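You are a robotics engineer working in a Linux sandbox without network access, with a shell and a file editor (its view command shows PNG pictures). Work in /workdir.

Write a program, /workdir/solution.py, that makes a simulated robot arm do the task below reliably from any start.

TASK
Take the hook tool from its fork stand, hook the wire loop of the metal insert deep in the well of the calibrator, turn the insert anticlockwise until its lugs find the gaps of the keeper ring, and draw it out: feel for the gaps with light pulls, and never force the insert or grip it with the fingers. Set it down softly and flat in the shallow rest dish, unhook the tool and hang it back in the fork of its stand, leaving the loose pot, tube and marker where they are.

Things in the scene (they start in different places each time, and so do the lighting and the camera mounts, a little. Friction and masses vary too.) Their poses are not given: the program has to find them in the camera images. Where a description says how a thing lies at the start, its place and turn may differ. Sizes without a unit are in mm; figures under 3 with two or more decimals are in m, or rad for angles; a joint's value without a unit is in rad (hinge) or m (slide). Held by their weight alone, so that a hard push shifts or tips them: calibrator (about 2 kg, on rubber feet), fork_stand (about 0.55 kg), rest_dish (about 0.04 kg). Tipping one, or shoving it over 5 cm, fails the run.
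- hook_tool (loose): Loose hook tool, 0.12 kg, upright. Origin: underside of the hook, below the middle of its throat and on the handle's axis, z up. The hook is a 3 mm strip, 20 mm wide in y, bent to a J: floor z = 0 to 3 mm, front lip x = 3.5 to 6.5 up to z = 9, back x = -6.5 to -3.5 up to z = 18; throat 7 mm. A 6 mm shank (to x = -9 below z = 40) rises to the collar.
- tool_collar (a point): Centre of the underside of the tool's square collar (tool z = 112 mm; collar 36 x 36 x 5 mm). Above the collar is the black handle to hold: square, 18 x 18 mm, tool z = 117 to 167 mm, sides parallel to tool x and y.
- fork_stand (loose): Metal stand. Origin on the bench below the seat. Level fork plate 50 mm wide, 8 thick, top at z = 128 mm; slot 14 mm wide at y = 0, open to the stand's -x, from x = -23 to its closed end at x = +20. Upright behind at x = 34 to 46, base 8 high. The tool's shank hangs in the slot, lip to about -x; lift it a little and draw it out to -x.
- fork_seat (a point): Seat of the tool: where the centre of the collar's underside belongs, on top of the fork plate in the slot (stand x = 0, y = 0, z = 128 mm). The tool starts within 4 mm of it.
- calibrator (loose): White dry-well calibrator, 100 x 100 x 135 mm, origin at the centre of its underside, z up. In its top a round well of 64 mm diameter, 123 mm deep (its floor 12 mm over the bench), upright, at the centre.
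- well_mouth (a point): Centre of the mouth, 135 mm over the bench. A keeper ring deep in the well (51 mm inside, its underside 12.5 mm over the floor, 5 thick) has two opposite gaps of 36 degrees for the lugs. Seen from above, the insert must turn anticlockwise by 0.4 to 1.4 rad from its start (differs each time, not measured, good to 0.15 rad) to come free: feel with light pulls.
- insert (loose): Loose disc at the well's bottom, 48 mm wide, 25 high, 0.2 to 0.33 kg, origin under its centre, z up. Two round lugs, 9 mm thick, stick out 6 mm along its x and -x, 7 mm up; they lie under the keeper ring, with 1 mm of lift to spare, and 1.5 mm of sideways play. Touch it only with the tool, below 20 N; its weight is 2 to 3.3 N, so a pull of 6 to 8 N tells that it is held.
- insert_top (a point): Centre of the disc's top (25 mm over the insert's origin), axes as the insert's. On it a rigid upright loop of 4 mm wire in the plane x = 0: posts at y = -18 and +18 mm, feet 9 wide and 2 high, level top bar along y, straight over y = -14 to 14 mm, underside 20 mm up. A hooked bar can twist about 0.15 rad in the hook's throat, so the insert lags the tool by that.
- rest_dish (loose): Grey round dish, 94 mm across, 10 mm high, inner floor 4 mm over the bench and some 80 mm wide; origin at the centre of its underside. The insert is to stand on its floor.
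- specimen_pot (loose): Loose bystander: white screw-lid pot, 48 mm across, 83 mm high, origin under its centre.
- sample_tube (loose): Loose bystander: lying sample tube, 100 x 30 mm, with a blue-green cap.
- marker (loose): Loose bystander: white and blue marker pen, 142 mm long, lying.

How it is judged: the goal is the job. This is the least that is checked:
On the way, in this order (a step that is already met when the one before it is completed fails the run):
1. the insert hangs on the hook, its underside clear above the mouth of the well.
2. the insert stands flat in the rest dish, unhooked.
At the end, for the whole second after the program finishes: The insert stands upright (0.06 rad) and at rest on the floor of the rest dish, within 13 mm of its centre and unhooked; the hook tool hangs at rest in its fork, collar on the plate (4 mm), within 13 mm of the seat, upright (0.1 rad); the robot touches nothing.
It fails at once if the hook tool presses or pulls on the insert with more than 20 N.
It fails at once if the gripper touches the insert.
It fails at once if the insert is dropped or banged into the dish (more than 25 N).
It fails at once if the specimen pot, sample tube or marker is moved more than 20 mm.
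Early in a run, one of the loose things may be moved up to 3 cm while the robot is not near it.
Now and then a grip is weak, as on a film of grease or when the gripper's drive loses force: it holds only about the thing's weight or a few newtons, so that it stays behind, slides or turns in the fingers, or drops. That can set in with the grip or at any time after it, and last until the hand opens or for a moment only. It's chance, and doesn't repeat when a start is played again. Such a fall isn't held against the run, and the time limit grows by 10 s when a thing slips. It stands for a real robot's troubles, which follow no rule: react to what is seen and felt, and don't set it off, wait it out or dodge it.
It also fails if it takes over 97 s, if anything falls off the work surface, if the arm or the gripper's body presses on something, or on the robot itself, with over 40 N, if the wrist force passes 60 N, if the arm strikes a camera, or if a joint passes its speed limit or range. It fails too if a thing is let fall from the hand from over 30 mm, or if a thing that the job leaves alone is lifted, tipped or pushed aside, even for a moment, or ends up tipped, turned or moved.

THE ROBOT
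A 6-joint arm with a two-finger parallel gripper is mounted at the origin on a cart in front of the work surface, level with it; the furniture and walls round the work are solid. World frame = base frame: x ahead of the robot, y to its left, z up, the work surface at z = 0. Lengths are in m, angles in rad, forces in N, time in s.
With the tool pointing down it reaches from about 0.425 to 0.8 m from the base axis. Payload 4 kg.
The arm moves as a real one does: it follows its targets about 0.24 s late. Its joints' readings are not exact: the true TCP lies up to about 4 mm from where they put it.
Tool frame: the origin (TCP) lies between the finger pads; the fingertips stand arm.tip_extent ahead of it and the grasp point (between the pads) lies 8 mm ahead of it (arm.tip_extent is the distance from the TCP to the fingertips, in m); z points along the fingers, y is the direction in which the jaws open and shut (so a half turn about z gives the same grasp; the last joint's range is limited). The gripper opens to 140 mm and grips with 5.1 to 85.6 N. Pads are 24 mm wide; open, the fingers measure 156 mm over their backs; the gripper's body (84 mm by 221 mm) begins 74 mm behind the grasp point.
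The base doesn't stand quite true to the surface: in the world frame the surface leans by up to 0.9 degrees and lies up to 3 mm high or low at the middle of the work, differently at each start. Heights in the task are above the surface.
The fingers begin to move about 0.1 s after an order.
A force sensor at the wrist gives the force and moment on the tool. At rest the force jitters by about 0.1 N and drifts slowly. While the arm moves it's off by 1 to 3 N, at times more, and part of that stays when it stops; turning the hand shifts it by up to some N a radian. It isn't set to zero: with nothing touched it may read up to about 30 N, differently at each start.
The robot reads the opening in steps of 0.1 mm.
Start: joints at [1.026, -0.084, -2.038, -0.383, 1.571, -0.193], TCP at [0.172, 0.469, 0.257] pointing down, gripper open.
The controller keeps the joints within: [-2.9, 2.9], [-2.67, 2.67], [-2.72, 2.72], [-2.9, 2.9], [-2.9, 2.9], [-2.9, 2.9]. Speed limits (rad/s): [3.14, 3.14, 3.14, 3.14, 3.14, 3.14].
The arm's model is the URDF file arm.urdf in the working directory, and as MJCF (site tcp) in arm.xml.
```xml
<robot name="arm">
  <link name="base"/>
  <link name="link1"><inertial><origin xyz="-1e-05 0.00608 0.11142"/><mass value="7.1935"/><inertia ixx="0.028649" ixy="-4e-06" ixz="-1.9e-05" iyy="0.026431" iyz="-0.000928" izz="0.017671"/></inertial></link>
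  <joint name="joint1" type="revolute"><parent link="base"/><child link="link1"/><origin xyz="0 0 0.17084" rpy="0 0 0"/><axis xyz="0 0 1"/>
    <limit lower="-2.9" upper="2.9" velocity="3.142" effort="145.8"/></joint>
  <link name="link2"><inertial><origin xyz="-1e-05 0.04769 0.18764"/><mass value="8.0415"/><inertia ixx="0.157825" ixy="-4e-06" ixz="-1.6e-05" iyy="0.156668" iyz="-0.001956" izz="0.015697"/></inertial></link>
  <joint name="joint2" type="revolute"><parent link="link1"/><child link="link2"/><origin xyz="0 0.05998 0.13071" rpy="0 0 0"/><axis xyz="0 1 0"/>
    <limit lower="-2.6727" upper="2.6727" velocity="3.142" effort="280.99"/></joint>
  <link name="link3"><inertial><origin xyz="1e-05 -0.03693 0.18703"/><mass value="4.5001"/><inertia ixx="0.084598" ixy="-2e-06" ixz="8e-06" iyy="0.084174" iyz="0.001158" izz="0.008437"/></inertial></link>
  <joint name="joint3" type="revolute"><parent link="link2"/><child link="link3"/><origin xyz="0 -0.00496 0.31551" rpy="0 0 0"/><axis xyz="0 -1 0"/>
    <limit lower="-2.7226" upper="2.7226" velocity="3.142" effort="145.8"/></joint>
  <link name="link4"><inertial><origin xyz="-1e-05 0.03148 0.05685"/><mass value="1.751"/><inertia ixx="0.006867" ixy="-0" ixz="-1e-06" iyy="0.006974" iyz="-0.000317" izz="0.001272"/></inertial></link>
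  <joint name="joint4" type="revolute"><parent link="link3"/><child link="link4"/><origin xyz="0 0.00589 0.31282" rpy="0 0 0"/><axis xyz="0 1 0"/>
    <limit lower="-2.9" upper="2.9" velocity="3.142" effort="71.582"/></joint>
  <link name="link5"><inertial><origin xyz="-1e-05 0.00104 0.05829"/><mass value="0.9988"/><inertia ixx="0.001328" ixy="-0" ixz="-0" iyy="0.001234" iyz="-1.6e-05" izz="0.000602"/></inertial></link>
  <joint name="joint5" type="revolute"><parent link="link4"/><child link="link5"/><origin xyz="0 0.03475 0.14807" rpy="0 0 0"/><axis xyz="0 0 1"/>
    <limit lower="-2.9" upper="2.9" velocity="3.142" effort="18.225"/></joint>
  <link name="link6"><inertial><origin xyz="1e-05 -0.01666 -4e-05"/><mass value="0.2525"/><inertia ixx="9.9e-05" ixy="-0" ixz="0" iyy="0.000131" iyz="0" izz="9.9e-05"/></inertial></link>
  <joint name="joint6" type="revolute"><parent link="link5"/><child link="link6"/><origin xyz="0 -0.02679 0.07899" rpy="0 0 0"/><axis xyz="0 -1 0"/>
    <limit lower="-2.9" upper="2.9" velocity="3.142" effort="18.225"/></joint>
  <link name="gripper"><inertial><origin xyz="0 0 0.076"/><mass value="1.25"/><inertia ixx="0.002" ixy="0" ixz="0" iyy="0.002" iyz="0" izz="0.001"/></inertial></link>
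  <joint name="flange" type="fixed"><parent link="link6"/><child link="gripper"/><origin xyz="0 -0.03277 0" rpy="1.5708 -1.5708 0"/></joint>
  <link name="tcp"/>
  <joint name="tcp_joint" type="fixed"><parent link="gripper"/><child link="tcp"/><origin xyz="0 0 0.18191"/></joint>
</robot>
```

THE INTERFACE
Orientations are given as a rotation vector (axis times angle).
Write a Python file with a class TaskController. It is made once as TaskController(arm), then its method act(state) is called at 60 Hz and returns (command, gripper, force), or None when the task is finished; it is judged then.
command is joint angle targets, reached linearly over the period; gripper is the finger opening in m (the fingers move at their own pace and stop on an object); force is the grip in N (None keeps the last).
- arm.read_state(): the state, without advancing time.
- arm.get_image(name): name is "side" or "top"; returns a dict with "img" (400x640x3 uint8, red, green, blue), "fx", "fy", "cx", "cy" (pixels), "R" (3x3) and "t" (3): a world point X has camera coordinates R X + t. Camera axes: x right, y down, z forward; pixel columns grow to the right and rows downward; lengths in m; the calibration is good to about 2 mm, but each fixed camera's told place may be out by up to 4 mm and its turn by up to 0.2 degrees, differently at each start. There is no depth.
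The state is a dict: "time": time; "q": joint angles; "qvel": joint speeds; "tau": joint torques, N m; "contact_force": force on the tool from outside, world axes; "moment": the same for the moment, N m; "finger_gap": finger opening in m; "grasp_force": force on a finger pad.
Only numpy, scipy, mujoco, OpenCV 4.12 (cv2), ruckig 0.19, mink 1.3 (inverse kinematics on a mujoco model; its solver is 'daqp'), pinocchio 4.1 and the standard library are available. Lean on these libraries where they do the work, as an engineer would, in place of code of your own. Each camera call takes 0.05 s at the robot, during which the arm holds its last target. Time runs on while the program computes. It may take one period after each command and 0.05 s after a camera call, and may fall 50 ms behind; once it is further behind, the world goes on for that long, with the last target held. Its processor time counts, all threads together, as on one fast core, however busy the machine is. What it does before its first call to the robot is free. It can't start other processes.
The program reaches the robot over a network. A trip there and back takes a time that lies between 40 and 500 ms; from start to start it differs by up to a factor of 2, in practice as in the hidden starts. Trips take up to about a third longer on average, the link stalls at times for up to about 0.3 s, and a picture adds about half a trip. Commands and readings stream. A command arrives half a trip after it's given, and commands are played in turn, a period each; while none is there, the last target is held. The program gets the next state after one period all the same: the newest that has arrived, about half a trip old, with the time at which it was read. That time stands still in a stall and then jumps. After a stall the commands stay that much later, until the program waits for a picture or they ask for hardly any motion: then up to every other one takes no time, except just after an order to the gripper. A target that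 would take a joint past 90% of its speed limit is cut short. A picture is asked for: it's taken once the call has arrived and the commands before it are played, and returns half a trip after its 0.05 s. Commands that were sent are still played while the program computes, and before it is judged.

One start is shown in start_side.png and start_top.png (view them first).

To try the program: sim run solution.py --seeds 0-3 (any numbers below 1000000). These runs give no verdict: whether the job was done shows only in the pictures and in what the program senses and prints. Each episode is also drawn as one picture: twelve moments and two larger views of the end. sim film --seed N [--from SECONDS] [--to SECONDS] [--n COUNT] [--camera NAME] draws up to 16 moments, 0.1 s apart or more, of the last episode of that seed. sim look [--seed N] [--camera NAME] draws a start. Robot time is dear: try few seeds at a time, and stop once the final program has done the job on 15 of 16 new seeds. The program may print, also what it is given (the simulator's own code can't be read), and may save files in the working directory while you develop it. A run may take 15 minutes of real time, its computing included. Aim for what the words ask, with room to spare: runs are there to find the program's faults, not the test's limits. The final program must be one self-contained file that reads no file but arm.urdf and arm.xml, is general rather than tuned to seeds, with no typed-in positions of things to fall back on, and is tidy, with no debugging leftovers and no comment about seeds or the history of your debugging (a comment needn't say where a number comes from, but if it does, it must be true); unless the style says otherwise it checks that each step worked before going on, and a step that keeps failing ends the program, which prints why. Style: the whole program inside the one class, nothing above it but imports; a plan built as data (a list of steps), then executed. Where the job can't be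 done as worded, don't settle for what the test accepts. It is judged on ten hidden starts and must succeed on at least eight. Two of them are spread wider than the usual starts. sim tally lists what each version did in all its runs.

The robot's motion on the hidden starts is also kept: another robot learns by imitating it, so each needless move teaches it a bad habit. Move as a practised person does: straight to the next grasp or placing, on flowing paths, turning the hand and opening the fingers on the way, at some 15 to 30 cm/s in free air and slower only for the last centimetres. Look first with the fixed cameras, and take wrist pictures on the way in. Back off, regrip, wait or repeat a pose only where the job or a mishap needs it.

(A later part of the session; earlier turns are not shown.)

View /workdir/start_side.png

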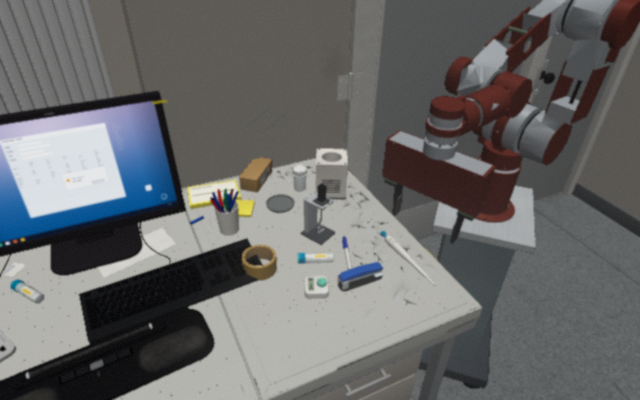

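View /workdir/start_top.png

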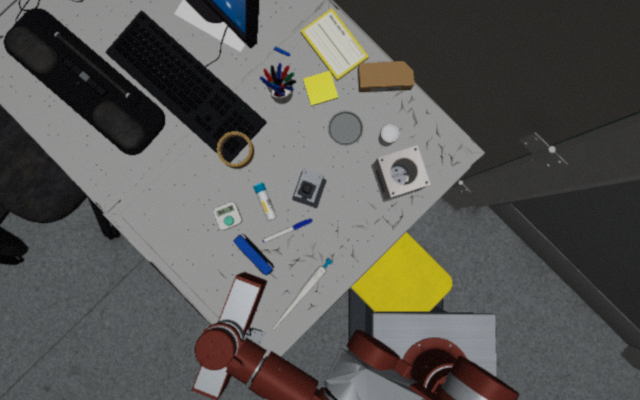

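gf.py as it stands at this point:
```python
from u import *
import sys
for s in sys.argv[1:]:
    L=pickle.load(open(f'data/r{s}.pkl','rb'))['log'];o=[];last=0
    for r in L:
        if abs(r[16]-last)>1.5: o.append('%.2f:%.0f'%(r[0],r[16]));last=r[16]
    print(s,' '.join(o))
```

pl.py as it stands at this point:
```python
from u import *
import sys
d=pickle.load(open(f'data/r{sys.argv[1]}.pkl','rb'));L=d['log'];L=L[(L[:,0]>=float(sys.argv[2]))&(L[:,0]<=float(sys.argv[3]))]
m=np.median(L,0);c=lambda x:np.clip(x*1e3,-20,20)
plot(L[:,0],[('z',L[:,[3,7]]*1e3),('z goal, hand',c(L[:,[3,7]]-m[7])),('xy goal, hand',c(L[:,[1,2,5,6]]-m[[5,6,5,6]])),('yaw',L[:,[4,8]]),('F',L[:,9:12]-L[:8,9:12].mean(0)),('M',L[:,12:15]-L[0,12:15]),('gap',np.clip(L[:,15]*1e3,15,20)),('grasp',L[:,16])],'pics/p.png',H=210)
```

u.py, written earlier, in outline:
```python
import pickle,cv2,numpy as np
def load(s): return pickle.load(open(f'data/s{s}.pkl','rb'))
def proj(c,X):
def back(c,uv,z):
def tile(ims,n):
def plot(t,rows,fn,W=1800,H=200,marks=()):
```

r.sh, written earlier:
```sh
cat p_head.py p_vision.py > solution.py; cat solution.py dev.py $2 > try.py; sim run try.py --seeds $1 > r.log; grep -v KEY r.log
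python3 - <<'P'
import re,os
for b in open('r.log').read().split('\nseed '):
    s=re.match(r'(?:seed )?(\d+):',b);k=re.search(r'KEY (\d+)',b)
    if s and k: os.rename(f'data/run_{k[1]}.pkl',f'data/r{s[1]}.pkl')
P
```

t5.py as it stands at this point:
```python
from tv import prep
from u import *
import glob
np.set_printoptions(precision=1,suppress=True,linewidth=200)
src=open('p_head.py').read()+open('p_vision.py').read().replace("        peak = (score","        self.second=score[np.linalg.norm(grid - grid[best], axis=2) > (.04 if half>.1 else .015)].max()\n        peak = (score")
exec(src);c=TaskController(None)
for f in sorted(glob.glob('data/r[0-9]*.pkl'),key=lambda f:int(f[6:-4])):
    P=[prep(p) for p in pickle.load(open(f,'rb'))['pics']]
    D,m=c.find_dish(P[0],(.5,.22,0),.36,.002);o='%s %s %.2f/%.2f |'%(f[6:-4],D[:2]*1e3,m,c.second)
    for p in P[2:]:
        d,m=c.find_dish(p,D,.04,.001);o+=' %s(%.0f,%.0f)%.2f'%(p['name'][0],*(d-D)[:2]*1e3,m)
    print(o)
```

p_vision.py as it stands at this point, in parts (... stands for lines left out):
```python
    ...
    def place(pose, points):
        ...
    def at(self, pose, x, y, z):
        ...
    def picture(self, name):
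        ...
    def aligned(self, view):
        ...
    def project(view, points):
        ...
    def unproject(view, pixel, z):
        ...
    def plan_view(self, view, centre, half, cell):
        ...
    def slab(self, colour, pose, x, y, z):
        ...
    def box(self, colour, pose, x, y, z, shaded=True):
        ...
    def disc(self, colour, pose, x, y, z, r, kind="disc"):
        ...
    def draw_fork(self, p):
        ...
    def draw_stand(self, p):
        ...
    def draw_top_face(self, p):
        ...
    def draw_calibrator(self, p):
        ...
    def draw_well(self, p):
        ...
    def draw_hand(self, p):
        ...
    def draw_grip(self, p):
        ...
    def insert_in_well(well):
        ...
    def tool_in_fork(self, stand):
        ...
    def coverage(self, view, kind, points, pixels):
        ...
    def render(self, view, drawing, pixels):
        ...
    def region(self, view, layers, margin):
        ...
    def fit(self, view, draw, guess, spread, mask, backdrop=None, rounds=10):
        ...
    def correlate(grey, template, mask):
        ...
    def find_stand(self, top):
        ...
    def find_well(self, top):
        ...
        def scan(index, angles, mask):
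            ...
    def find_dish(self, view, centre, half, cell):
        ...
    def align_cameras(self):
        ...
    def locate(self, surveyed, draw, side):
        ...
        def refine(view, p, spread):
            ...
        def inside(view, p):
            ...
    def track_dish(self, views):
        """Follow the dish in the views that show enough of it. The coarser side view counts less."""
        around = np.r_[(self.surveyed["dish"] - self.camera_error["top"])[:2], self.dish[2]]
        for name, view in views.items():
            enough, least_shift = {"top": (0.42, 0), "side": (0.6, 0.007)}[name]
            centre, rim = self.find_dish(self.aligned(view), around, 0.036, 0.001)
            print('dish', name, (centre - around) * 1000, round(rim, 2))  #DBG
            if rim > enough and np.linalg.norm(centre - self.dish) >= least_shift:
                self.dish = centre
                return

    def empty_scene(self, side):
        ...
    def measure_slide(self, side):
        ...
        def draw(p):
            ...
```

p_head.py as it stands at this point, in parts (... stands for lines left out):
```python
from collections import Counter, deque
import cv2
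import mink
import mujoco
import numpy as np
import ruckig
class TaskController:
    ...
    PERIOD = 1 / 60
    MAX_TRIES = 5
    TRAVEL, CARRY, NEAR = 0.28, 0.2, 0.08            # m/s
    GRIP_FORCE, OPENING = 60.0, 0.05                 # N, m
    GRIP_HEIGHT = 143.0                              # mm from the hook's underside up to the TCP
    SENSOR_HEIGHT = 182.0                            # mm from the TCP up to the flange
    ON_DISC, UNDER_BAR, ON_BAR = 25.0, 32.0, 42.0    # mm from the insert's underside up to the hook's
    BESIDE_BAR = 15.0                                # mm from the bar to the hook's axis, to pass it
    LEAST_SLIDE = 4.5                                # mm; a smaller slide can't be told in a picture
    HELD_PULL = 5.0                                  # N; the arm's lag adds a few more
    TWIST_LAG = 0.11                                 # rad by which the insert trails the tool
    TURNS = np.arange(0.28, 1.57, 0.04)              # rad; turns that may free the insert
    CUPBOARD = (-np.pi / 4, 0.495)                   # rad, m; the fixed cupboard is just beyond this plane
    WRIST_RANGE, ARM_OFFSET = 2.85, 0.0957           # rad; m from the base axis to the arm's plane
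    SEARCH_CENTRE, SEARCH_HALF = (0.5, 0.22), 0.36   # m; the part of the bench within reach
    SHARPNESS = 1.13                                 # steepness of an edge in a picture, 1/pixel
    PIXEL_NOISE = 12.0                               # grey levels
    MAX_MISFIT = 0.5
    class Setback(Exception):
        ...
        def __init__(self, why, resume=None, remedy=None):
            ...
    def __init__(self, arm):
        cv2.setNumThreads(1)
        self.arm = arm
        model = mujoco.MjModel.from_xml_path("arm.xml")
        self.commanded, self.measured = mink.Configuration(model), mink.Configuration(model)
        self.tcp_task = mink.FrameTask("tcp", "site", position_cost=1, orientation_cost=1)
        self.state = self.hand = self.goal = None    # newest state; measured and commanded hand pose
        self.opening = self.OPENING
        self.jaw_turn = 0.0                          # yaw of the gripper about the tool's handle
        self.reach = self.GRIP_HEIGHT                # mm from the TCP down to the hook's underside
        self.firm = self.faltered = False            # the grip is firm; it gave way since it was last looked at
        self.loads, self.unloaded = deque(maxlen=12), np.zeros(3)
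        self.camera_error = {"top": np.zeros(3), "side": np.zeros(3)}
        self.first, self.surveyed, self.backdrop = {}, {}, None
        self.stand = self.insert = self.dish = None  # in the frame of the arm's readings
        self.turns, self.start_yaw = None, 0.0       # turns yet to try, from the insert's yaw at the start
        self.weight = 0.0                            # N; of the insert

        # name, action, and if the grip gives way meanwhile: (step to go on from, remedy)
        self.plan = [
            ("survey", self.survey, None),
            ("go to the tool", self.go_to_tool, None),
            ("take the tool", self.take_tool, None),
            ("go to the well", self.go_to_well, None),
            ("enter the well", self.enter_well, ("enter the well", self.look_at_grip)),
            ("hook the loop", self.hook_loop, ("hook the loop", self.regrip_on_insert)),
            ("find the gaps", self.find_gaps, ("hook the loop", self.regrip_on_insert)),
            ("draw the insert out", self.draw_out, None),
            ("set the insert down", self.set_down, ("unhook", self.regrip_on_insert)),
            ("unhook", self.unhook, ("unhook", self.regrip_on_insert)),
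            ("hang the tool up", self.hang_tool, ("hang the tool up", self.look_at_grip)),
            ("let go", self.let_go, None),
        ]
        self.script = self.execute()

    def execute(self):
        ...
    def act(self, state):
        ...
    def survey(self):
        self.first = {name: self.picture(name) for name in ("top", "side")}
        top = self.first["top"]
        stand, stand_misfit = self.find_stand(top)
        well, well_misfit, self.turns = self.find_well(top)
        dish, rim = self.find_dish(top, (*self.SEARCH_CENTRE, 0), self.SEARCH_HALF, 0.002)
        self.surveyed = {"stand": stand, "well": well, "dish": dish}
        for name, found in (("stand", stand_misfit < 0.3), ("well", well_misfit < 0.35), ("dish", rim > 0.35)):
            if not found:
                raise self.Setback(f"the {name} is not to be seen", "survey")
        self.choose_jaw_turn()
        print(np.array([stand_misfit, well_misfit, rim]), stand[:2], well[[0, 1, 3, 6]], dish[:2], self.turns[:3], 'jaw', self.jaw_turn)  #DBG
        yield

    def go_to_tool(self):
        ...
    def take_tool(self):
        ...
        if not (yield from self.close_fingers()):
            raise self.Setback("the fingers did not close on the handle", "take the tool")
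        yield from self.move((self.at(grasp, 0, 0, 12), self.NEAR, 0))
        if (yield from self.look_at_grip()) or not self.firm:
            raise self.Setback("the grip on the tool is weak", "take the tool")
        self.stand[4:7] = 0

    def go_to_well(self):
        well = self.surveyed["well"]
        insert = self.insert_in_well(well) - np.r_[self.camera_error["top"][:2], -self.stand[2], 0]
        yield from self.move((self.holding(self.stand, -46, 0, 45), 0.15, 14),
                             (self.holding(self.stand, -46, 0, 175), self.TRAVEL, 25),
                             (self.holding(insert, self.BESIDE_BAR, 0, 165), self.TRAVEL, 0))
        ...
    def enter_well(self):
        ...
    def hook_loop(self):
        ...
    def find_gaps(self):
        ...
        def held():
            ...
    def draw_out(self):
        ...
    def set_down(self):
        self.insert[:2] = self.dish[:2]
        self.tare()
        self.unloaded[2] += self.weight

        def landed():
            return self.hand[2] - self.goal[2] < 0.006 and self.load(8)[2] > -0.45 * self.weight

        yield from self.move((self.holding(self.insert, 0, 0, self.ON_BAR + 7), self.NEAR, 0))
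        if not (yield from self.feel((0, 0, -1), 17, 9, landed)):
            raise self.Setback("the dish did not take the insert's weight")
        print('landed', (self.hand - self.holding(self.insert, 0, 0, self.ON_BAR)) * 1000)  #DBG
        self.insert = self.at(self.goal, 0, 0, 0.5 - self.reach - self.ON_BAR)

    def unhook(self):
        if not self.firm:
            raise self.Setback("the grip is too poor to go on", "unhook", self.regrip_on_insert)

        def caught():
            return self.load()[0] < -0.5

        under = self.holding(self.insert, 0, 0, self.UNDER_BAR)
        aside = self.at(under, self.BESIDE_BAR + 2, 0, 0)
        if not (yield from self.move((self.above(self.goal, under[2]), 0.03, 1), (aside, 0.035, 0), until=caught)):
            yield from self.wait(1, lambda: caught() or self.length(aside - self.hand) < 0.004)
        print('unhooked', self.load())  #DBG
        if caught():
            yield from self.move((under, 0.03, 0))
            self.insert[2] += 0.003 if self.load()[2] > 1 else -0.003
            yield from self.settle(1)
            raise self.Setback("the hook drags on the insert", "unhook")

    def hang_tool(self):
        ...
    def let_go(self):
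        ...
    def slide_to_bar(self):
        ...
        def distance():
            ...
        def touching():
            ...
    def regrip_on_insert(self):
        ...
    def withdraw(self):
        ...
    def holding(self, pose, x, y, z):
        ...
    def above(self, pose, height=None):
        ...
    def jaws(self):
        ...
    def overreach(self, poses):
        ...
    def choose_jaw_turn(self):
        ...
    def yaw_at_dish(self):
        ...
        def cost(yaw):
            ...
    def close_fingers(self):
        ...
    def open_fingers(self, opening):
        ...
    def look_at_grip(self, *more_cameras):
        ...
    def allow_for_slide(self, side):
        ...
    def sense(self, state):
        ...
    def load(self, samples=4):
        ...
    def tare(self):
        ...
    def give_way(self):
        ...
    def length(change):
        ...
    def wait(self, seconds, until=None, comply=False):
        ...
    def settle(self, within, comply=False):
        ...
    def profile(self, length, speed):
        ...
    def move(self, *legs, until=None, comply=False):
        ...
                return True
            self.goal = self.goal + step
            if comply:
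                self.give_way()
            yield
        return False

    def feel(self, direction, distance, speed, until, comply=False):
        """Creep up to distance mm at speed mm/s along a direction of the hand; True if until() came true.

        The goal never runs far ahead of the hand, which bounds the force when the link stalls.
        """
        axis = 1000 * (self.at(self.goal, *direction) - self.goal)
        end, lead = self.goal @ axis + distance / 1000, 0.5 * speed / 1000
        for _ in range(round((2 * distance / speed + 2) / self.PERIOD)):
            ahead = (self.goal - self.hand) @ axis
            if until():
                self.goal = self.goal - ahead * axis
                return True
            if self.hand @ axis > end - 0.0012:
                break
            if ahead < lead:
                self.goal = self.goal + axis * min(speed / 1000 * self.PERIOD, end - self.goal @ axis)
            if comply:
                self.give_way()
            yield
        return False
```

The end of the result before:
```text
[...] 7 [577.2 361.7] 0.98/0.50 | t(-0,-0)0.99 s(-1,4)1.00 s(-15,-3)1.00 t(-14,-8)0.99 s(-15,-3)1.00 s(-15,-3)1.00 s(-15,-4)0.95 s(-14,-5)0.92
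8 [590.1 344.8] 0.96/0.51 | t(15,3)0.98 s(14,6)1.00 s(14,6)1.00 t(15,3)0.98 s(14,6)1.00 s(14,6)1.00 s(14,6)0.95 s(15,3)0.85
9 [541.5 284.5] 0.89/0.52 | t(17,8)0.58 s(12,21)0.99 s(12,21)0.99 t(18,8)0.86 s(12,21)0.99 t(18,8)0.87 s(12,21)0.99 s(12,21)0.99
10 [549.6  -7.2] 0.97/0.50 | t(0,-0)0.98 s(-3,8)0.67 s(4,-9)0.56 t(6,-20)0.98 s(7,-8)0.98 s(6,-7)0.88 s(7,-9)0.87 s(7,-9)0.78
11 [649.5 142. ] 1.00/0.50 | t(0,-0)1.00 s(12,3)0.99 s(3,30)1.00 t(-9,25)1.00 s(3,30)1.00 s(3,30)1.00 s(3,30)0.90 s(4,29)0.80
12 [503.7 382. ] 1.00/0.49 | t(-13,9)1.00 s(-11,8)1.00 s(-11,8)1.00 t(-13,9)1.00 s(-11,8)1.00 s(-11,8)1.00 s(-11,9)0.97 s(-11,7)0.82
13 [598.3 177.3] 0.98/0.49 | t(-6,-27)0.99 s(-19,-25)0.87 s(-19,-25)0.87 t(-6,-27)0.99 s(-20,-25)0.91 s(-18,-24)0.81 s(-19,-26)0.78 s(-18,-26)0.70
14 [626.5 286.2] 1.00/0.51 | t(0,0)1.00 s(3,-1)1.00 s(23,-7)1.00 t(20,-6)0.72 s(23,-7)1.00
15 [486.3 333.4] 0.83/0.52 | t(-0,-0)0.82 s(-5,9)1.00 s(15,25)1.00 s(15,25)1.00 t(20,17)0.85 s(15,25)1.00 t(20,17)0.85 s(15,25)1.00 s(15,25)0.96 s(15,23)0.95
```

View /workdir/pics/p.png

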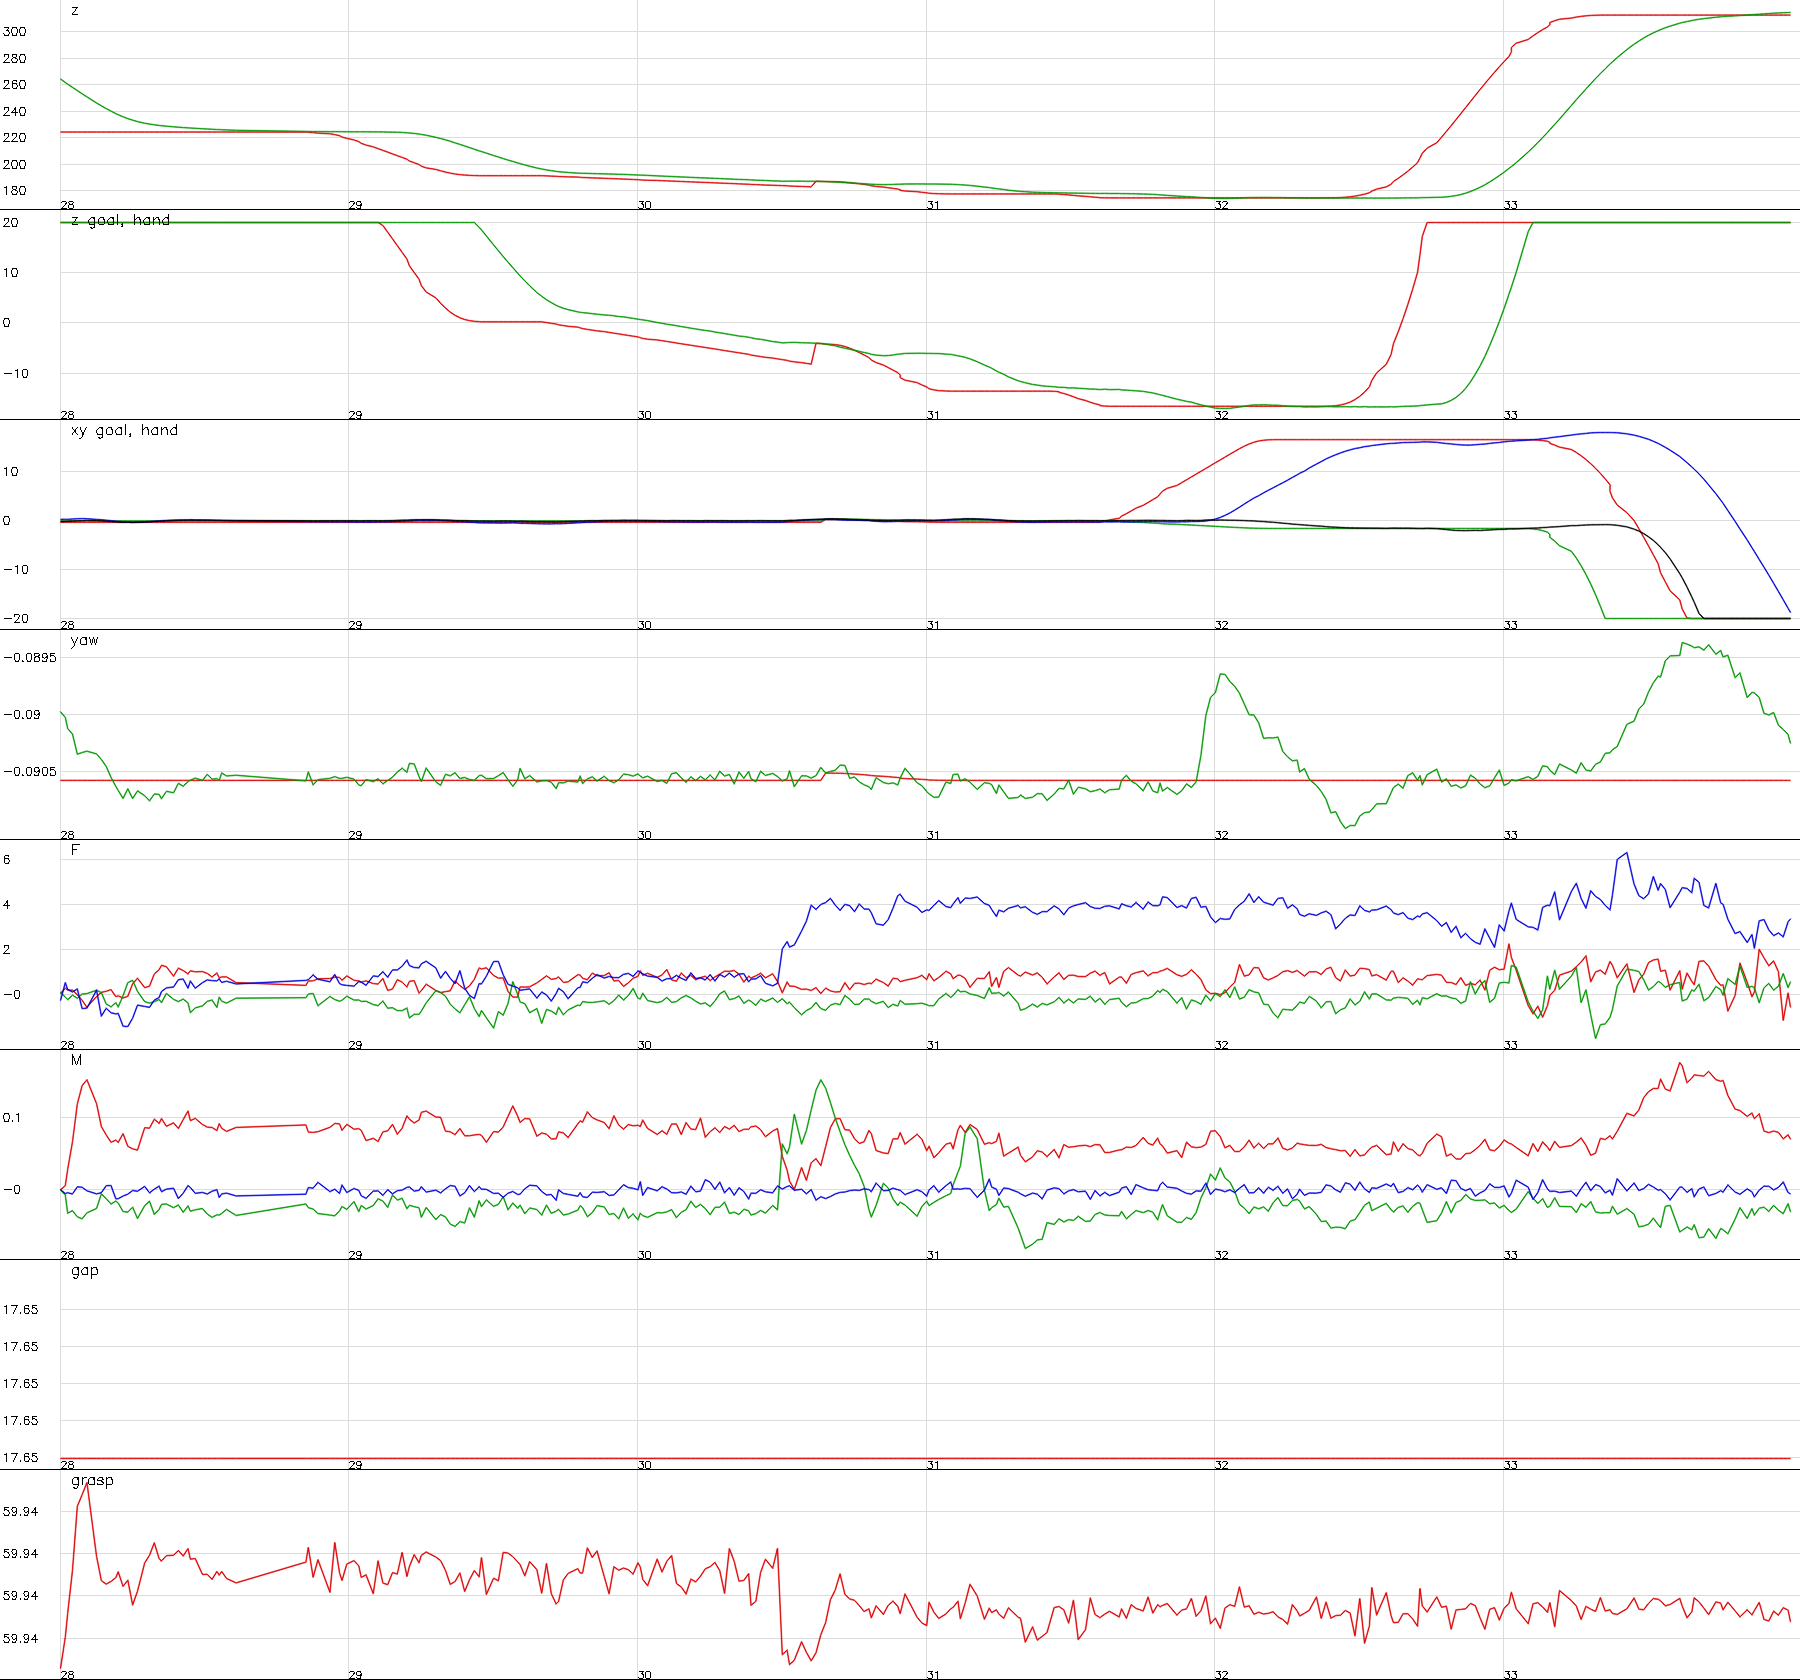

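```bash
cd /workdir; cat > ed.py <<'E'
def edit(f,*pairs):
    s=open(f).read()
    for a,b in pairs:
        assert a in s,a
        s=s.replace(a,b)
    open(f,'w').write(s)
E
python3 - <<'E'
from ed import edit
edit('p_vision.py',('''enough, least_shift = {"top": (0.42, 0), "side": (0.6, 0.007)}[name]''','''enough, doubt = {"top": (0.5, 0), "side": (0.65, 0.005)}[name]'''),(">= least_shift","> doubt + 0.008 * (1 - rim)"),
("            print('dish', name, (centre - around) * 1000, round(rim, 2))  #DBG\n",""),("                self.dish = centre\n","                print('dish', name, (centre - around) * 1000, round(rim, 2))  #DBG\n                self.dish = centre\n"),
("The coarser side view counts less.","Side and partial views count less."))
edit('p_head.py',("rim > 0.35","rim > 0.6"),
("            return self.load()[0] < -0.5","            return self.load()[0] < -0.5 and np.linalg.norm((self.hand - under)[:2]) > 0.002"),
('''        if caught():
            yield from self.move((under, 0.03, 0))
            self.insert[2] += 0.003 if self.load()[2] > 1 else -0.003
''','''        if caught():
            self.insert[2] += 0.003 if self.load()[2] > 1 else -0.003
            yield from self.move((under, 0.03, 0))
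'''),
("17, 9, landed)","17, 9, landed, recoil=False)"),("self.insert = self.at(self.goal, 0, 0, 0.5 - self.reach - self.ON_BAR)","self.insert[2] = self.hand[2] - (self.reach + self.ON_BAR) / 1000"),
("speed, until, comply=False):","speed, until, comply=False, recoil=True):"),("self.goal - ahead * axis","self.goal - ahead * axis * recoil"),
("when the link stalls.\n","when the link stalls.\n        With recoil, that lead is taken back on contact.\n"))
E
cat > inj1.py <<'E'

_B2=TaskController
class TaskController(_B2):
    _todo=[('go_to_well',1.0),('find_gaps',1.2),('set_down',0.6),('hang_tool',1.2)];_t=None;_weak=False
    def __init__(s,arm):
        for n,d in s._todo:
            def w(n=n,d=d,f=getattr(s,n),once=[1]):
                if once: once.pop();s._t=s.state['time']+d
                return f()
            setattr(s,n,w)
        super().__init__(arm)
    def act(s,st):
        if s._t and st['time']>s._t: s._weak=True;s._t=None
        if st['finger_gap']>.02: s._weak=False
        return super().act(dict(st,grasp_force=30.) if s._weak else st)
E
sh r.sh 9,16 inj1.py > o.log 2>&1; grep -vE 'drawn|printed|  top|  side' o.log | cut -c1-170; python3 gf.py 9 16; python3 pl.py 16 10 32
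```

View /workdir/pics/p.png

```text
seed 9: ran (53.59 s, 0.75 s of it while the program computed)
  peaks (forces smoothed over 0.04 s; joint_speed as a share of its limit): {'wrist_N': 5.84, 'joint_speed': 0.38}
    == 0.0 survey
    [0.08 0.08 0.89] [0.41 0.32] [0.66 0.09 0.19 0.18] [0.54 0.28] [0.56 0.52 0.6 ] jaw 1.5707963267948966
    == 1.0 go to the tool
    locate [ 407.42  319.26   -1.82 -147.76] [-1.18 -0.    0.  ] moved [ 0.07 -0.52  0.   63.08]
    dish top [17.4   8.42  0.  ] 0.59
    == 3.0 take the tool
    dish side [15.98 13.74  0.  ] 0.99
    slide 0.3 0.10
    == 5.8 go to the well
    locate [655.05  92.7   -3.27 194.93] [-0.63  0.56  0.  ] moved [-0.02  0.04  0.   -3.64]
    dish top [18.4   7.97  0.  ] 0.88
    slide 0.3 0.18
    == 9.5 enter the well
    == 11.9 hook the loop
    At 'hook the loop': the grip is too poor to lift the insert; going on from 'hook the loop'.
    slide 1.2 0.08
    stood [ 0.23 -0.03  0.83 -0.04] 13.575
    == 15.0 hook the loop
    bar x [ 1.29  0.26  0.06 -0.01]
    bar z [ 0.58  0.15 -0.97  0.02]
    == 18.5 find the gaps
    At 'find the gaps': the grip gave way; going on from 'hook the loop'.
    slide -2.0 0.08
    stood [ 0.26 -0.01 -0.02  0.  ] 22.8
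    == 24.1 hook the loop
    bar x [-0.14  0.44 -0.07  0.17]
    bar z [-0.53 -0.17 -1.69 -0.02]
    == 26.5 find the gaps
    turned 0.56 [ 0.09 -0.13  0.22]
    slide -3.9 0.10
    weight [-0.07 -0.   -2.87]
    == 31.0 draw the insert out
    slide -4.9 0.14
    weight [ 0.1   0.05 -3.14]
    == 35.4 set the insert down
    At 'set the insert down': the grip gave way; going on from 'unhook'.
    slide -3.5 0.12
    stood [ 0.04 -0.03 -1.85 -0.  ] 38.9667
    slide -2.6 0.10
    stood [ 0.32  0.14 -0.67 -0.12] 41.8583
    == 43.2 unhook
    unhooked [ 0.01  0.02 -0.24]
    == 44.0 hang the tool up
    At 'hang the tool up': the grip gave way; going on from 'hang the tool up'.
    slide -2.2 0.14
    == 45.9 hang the tool up
    seated [ 0.24  0.12 -2.76 -0.02]
    == 50.7 let go
    final [ 1.51  0.    0.85  0.   -1.61 -4.9   0.  ] 0.45
    Done: the insert stands in the dish and the tool hangs in its fork.
seed 16: ran (52.0 s, 0.71 s of it while the program computed)
  peaks (forces smoothed over 0.04 s; joint_speed as a share of its limit): {'wrist_N': 7.22, 'joint_speed': 0.26}
    == 0.0 survey
    [0.08 0.08 0.99] [0.46 0.25] [ 0.6   0.19 -0.11 -0.06] [ 0.55 -0.02] [0.6  0.56 0.64] jaw 0
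    == 1.0 go to the tool
    locate [465.34 251.51   2.6  130.37] [ 0.74 -0.14 -0.  ] moved [-0.01 -0.61  0.    2.14]
    dish top [ -6.63 -16.56   0.  ] 0.99
    == 3.3 take the tool
    slide -0.1 0.13
    == 6.1 go to the well
    locate [ 608.48  189.47    1.45 -107.06] [ 0.48 -0.15 -0.  ] moved [-0.07 -0.04  0.   -0.86]
    slide -0.0 0.22
    == 9.3 enter the well
    == 11.8 hook the loop
    At 'hook the loop': the grip is too poor to lift the insert; going on from 'hook the loop'.
    slide -2.4 0.09
    stood [ 0.26  0.02  1.87 -0.03] 13.2667
    == 14.8 hook the loop
    bar x [-1.51  0.09  0.12 -0.01]
    bar z [-2.38 -0.01 -0.49 -0.09]
    == 19.0 find the gaps
    At 'find the gaps': the grip gave way; going on from 'hook the loop'.
    slide -2.0 0.08
    stood [ 0.13 -0.03 -0.16 -0.01] 23.1167
    == 24.4 hook the loop
    bar x [-1.07 -0.5   0.13 -0.18]
    bar z [-1.79 -0.74 -1.43  0.01]
    == 27.0 find the gaps
    turned 0.60 [ 0.16 -0.18 -0.49]
    dish top [ -6.52 -16.68   0.  ] 0.99
    slide -3.1 0.09
    weight [-0.12 -0.11 -2.26]
    == 31.3 draw the insert out
    slide -2.3 0.22
    weight [-0.05  0.41 -2.22]
    == 35.8 set the insert down
    At 'set the insert down': the grip gave way; going on from 'unhook'.
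    slide -3.4 0.21
    stood [ 0.14 -0.09  0.23 -0.06] 39.6
    == 41.1 unhook
    unhooked [ 0.01 -0.03  0.26]
    == 41.9 hang the tool up
    At 'hang the tool up': the grip gave way; going on from 'hang the tool up'.
    slide -2.5 0.23
    == 43.8 hang the tool up
    seated [ 0.2   0.06 -2.38 -0.03]
    == 49.1 let go
    final [ 2.06  0.   -0.58  0.    4.12 -2.78  0.  ] 0.15
    Done: the insert stands in the dish and the tool hangs in its fork.
2 run
9 5.04:61 6.80:30 13.83:0 14.22:61 19.73:30 23.07:0 23.38:60 36.02:30 39.20:0 39.52:60 39.70:34 39.72:24 39.73:20 39.75:19 42.12:0 42.48:61 45.23:30 50.98:3 51.00:0 51.04:3 51.06:1
16 5.38:60 7.14:30 13.62:0 14.03:60 20.20:30 23.39:0 23.72:61 36.46:30 39.86:0 40.31:60 43.12:30 49.37:0
```

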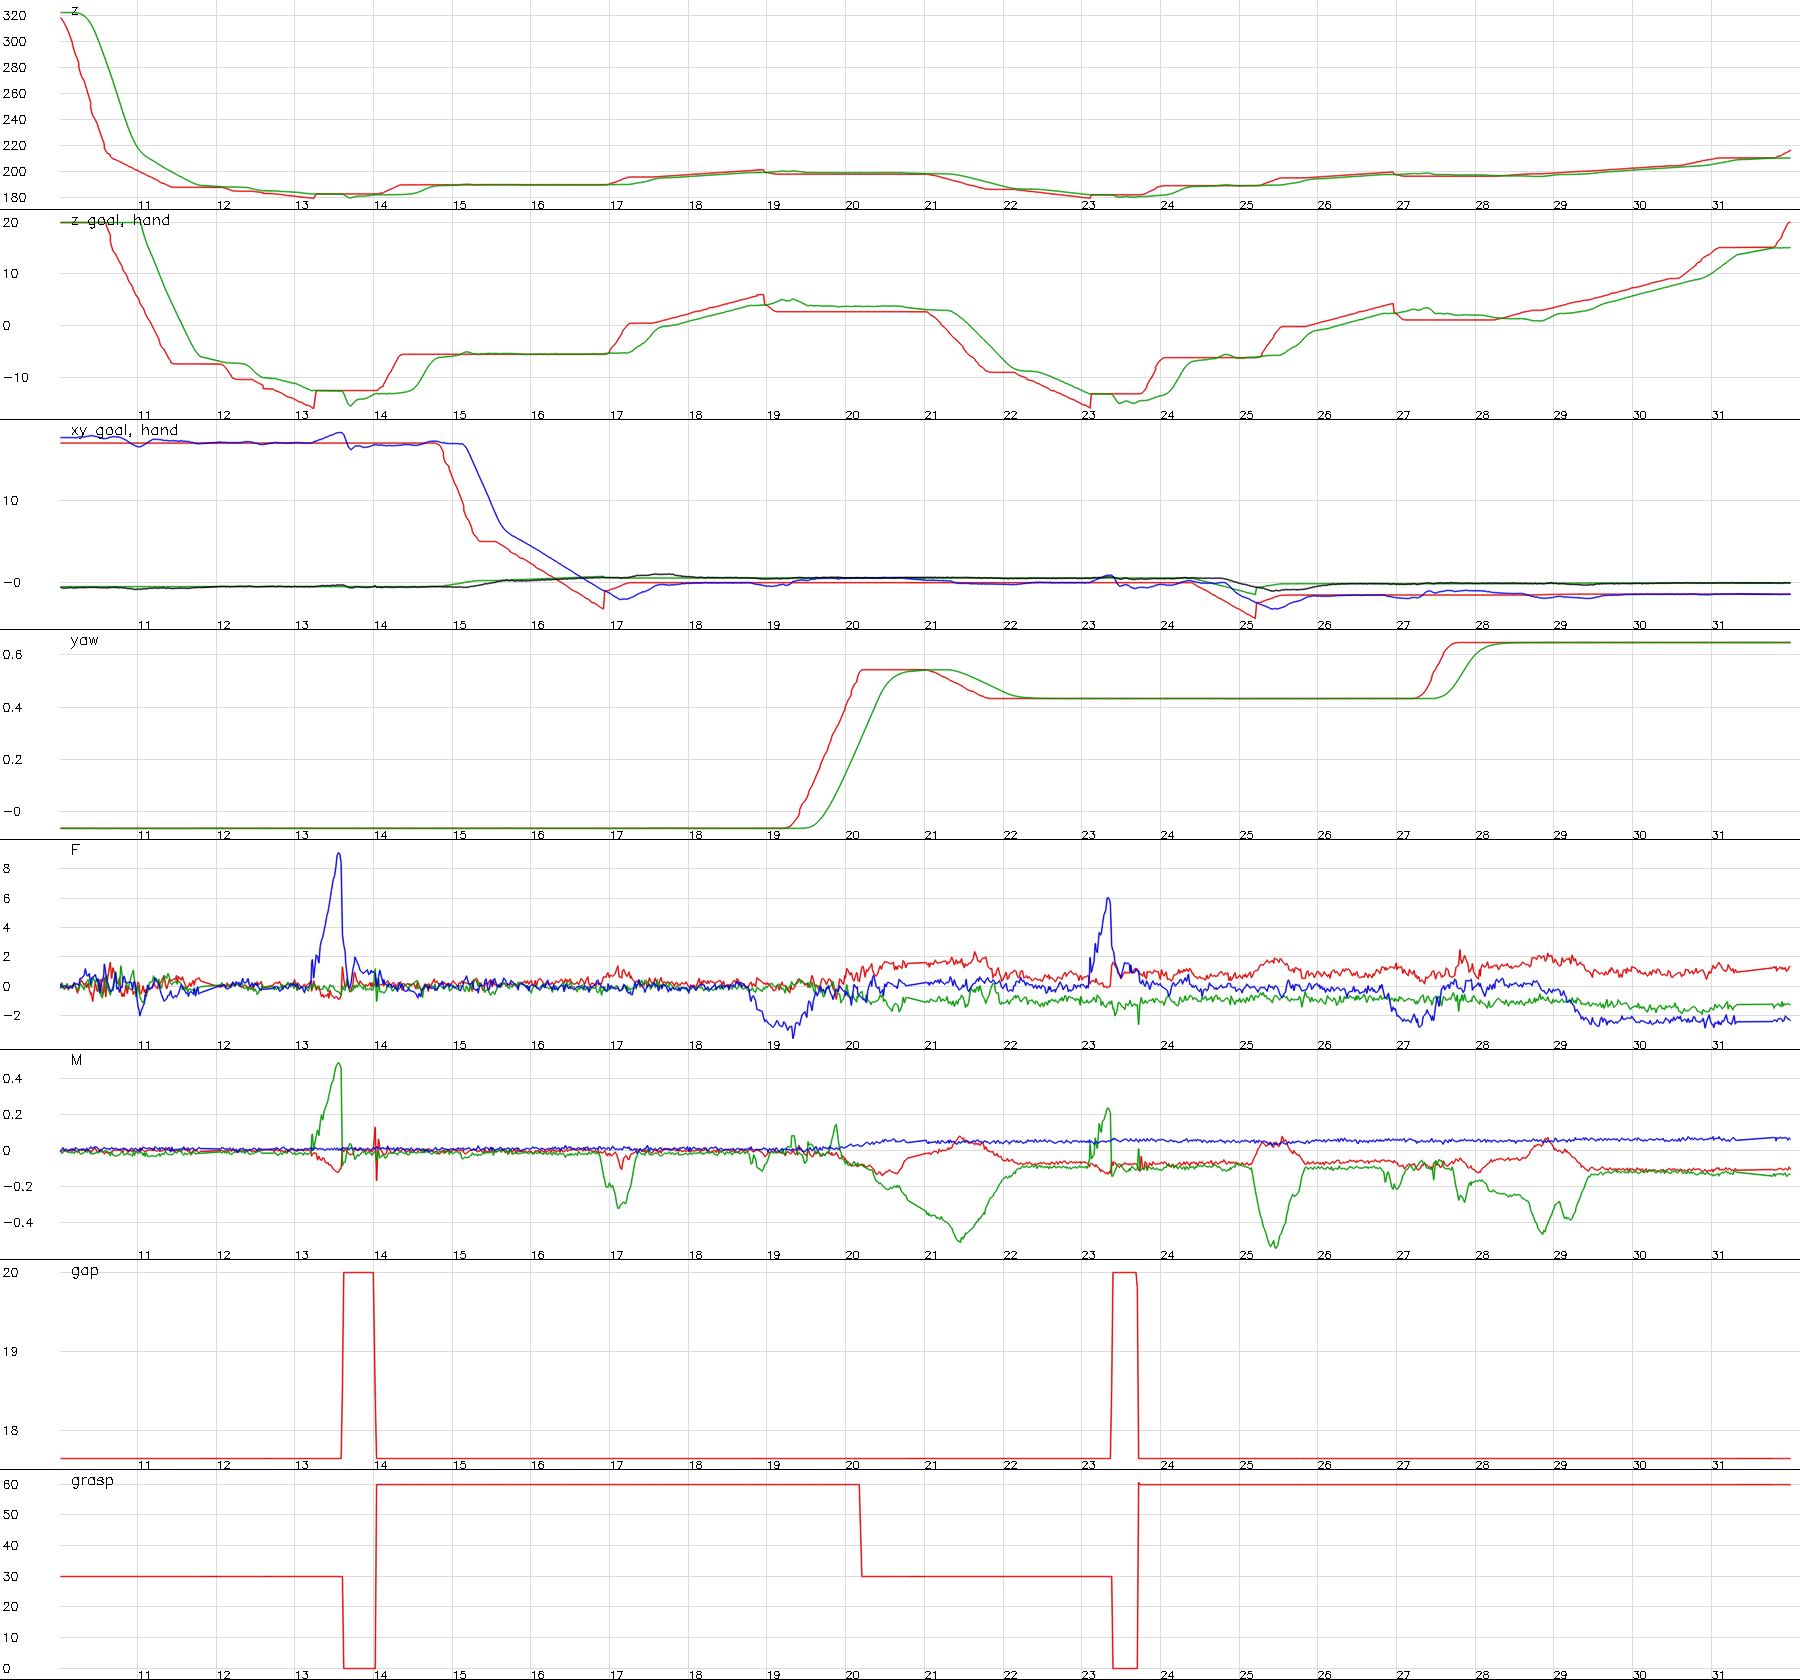

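```bash
cd /workdir; cp $(ls -t pics/film_*_9.png | head -1) pics/B.png; cat > fin.py <<'E'
from u import *
import sys
A=[]
for s in sys.argv[1:]:
    d=pickle.load(open(f'data/r{s}.pkl','rb'));p=d['pics'][-1]
    for q in (d['pics'][1],p):A.append(rect(q,p['hand'][:3]+[.005,0,-.1],[-.96,-.28,0],[-.16,.58,-.8]*np.array(-1),.07,450,.1))
cv2.imwrite('pics/A.png',tile(A,4))
E
python3 fin.py 9 16 4 15
```

View /workdir/pics/B.png

View /workdir/pics/A.png

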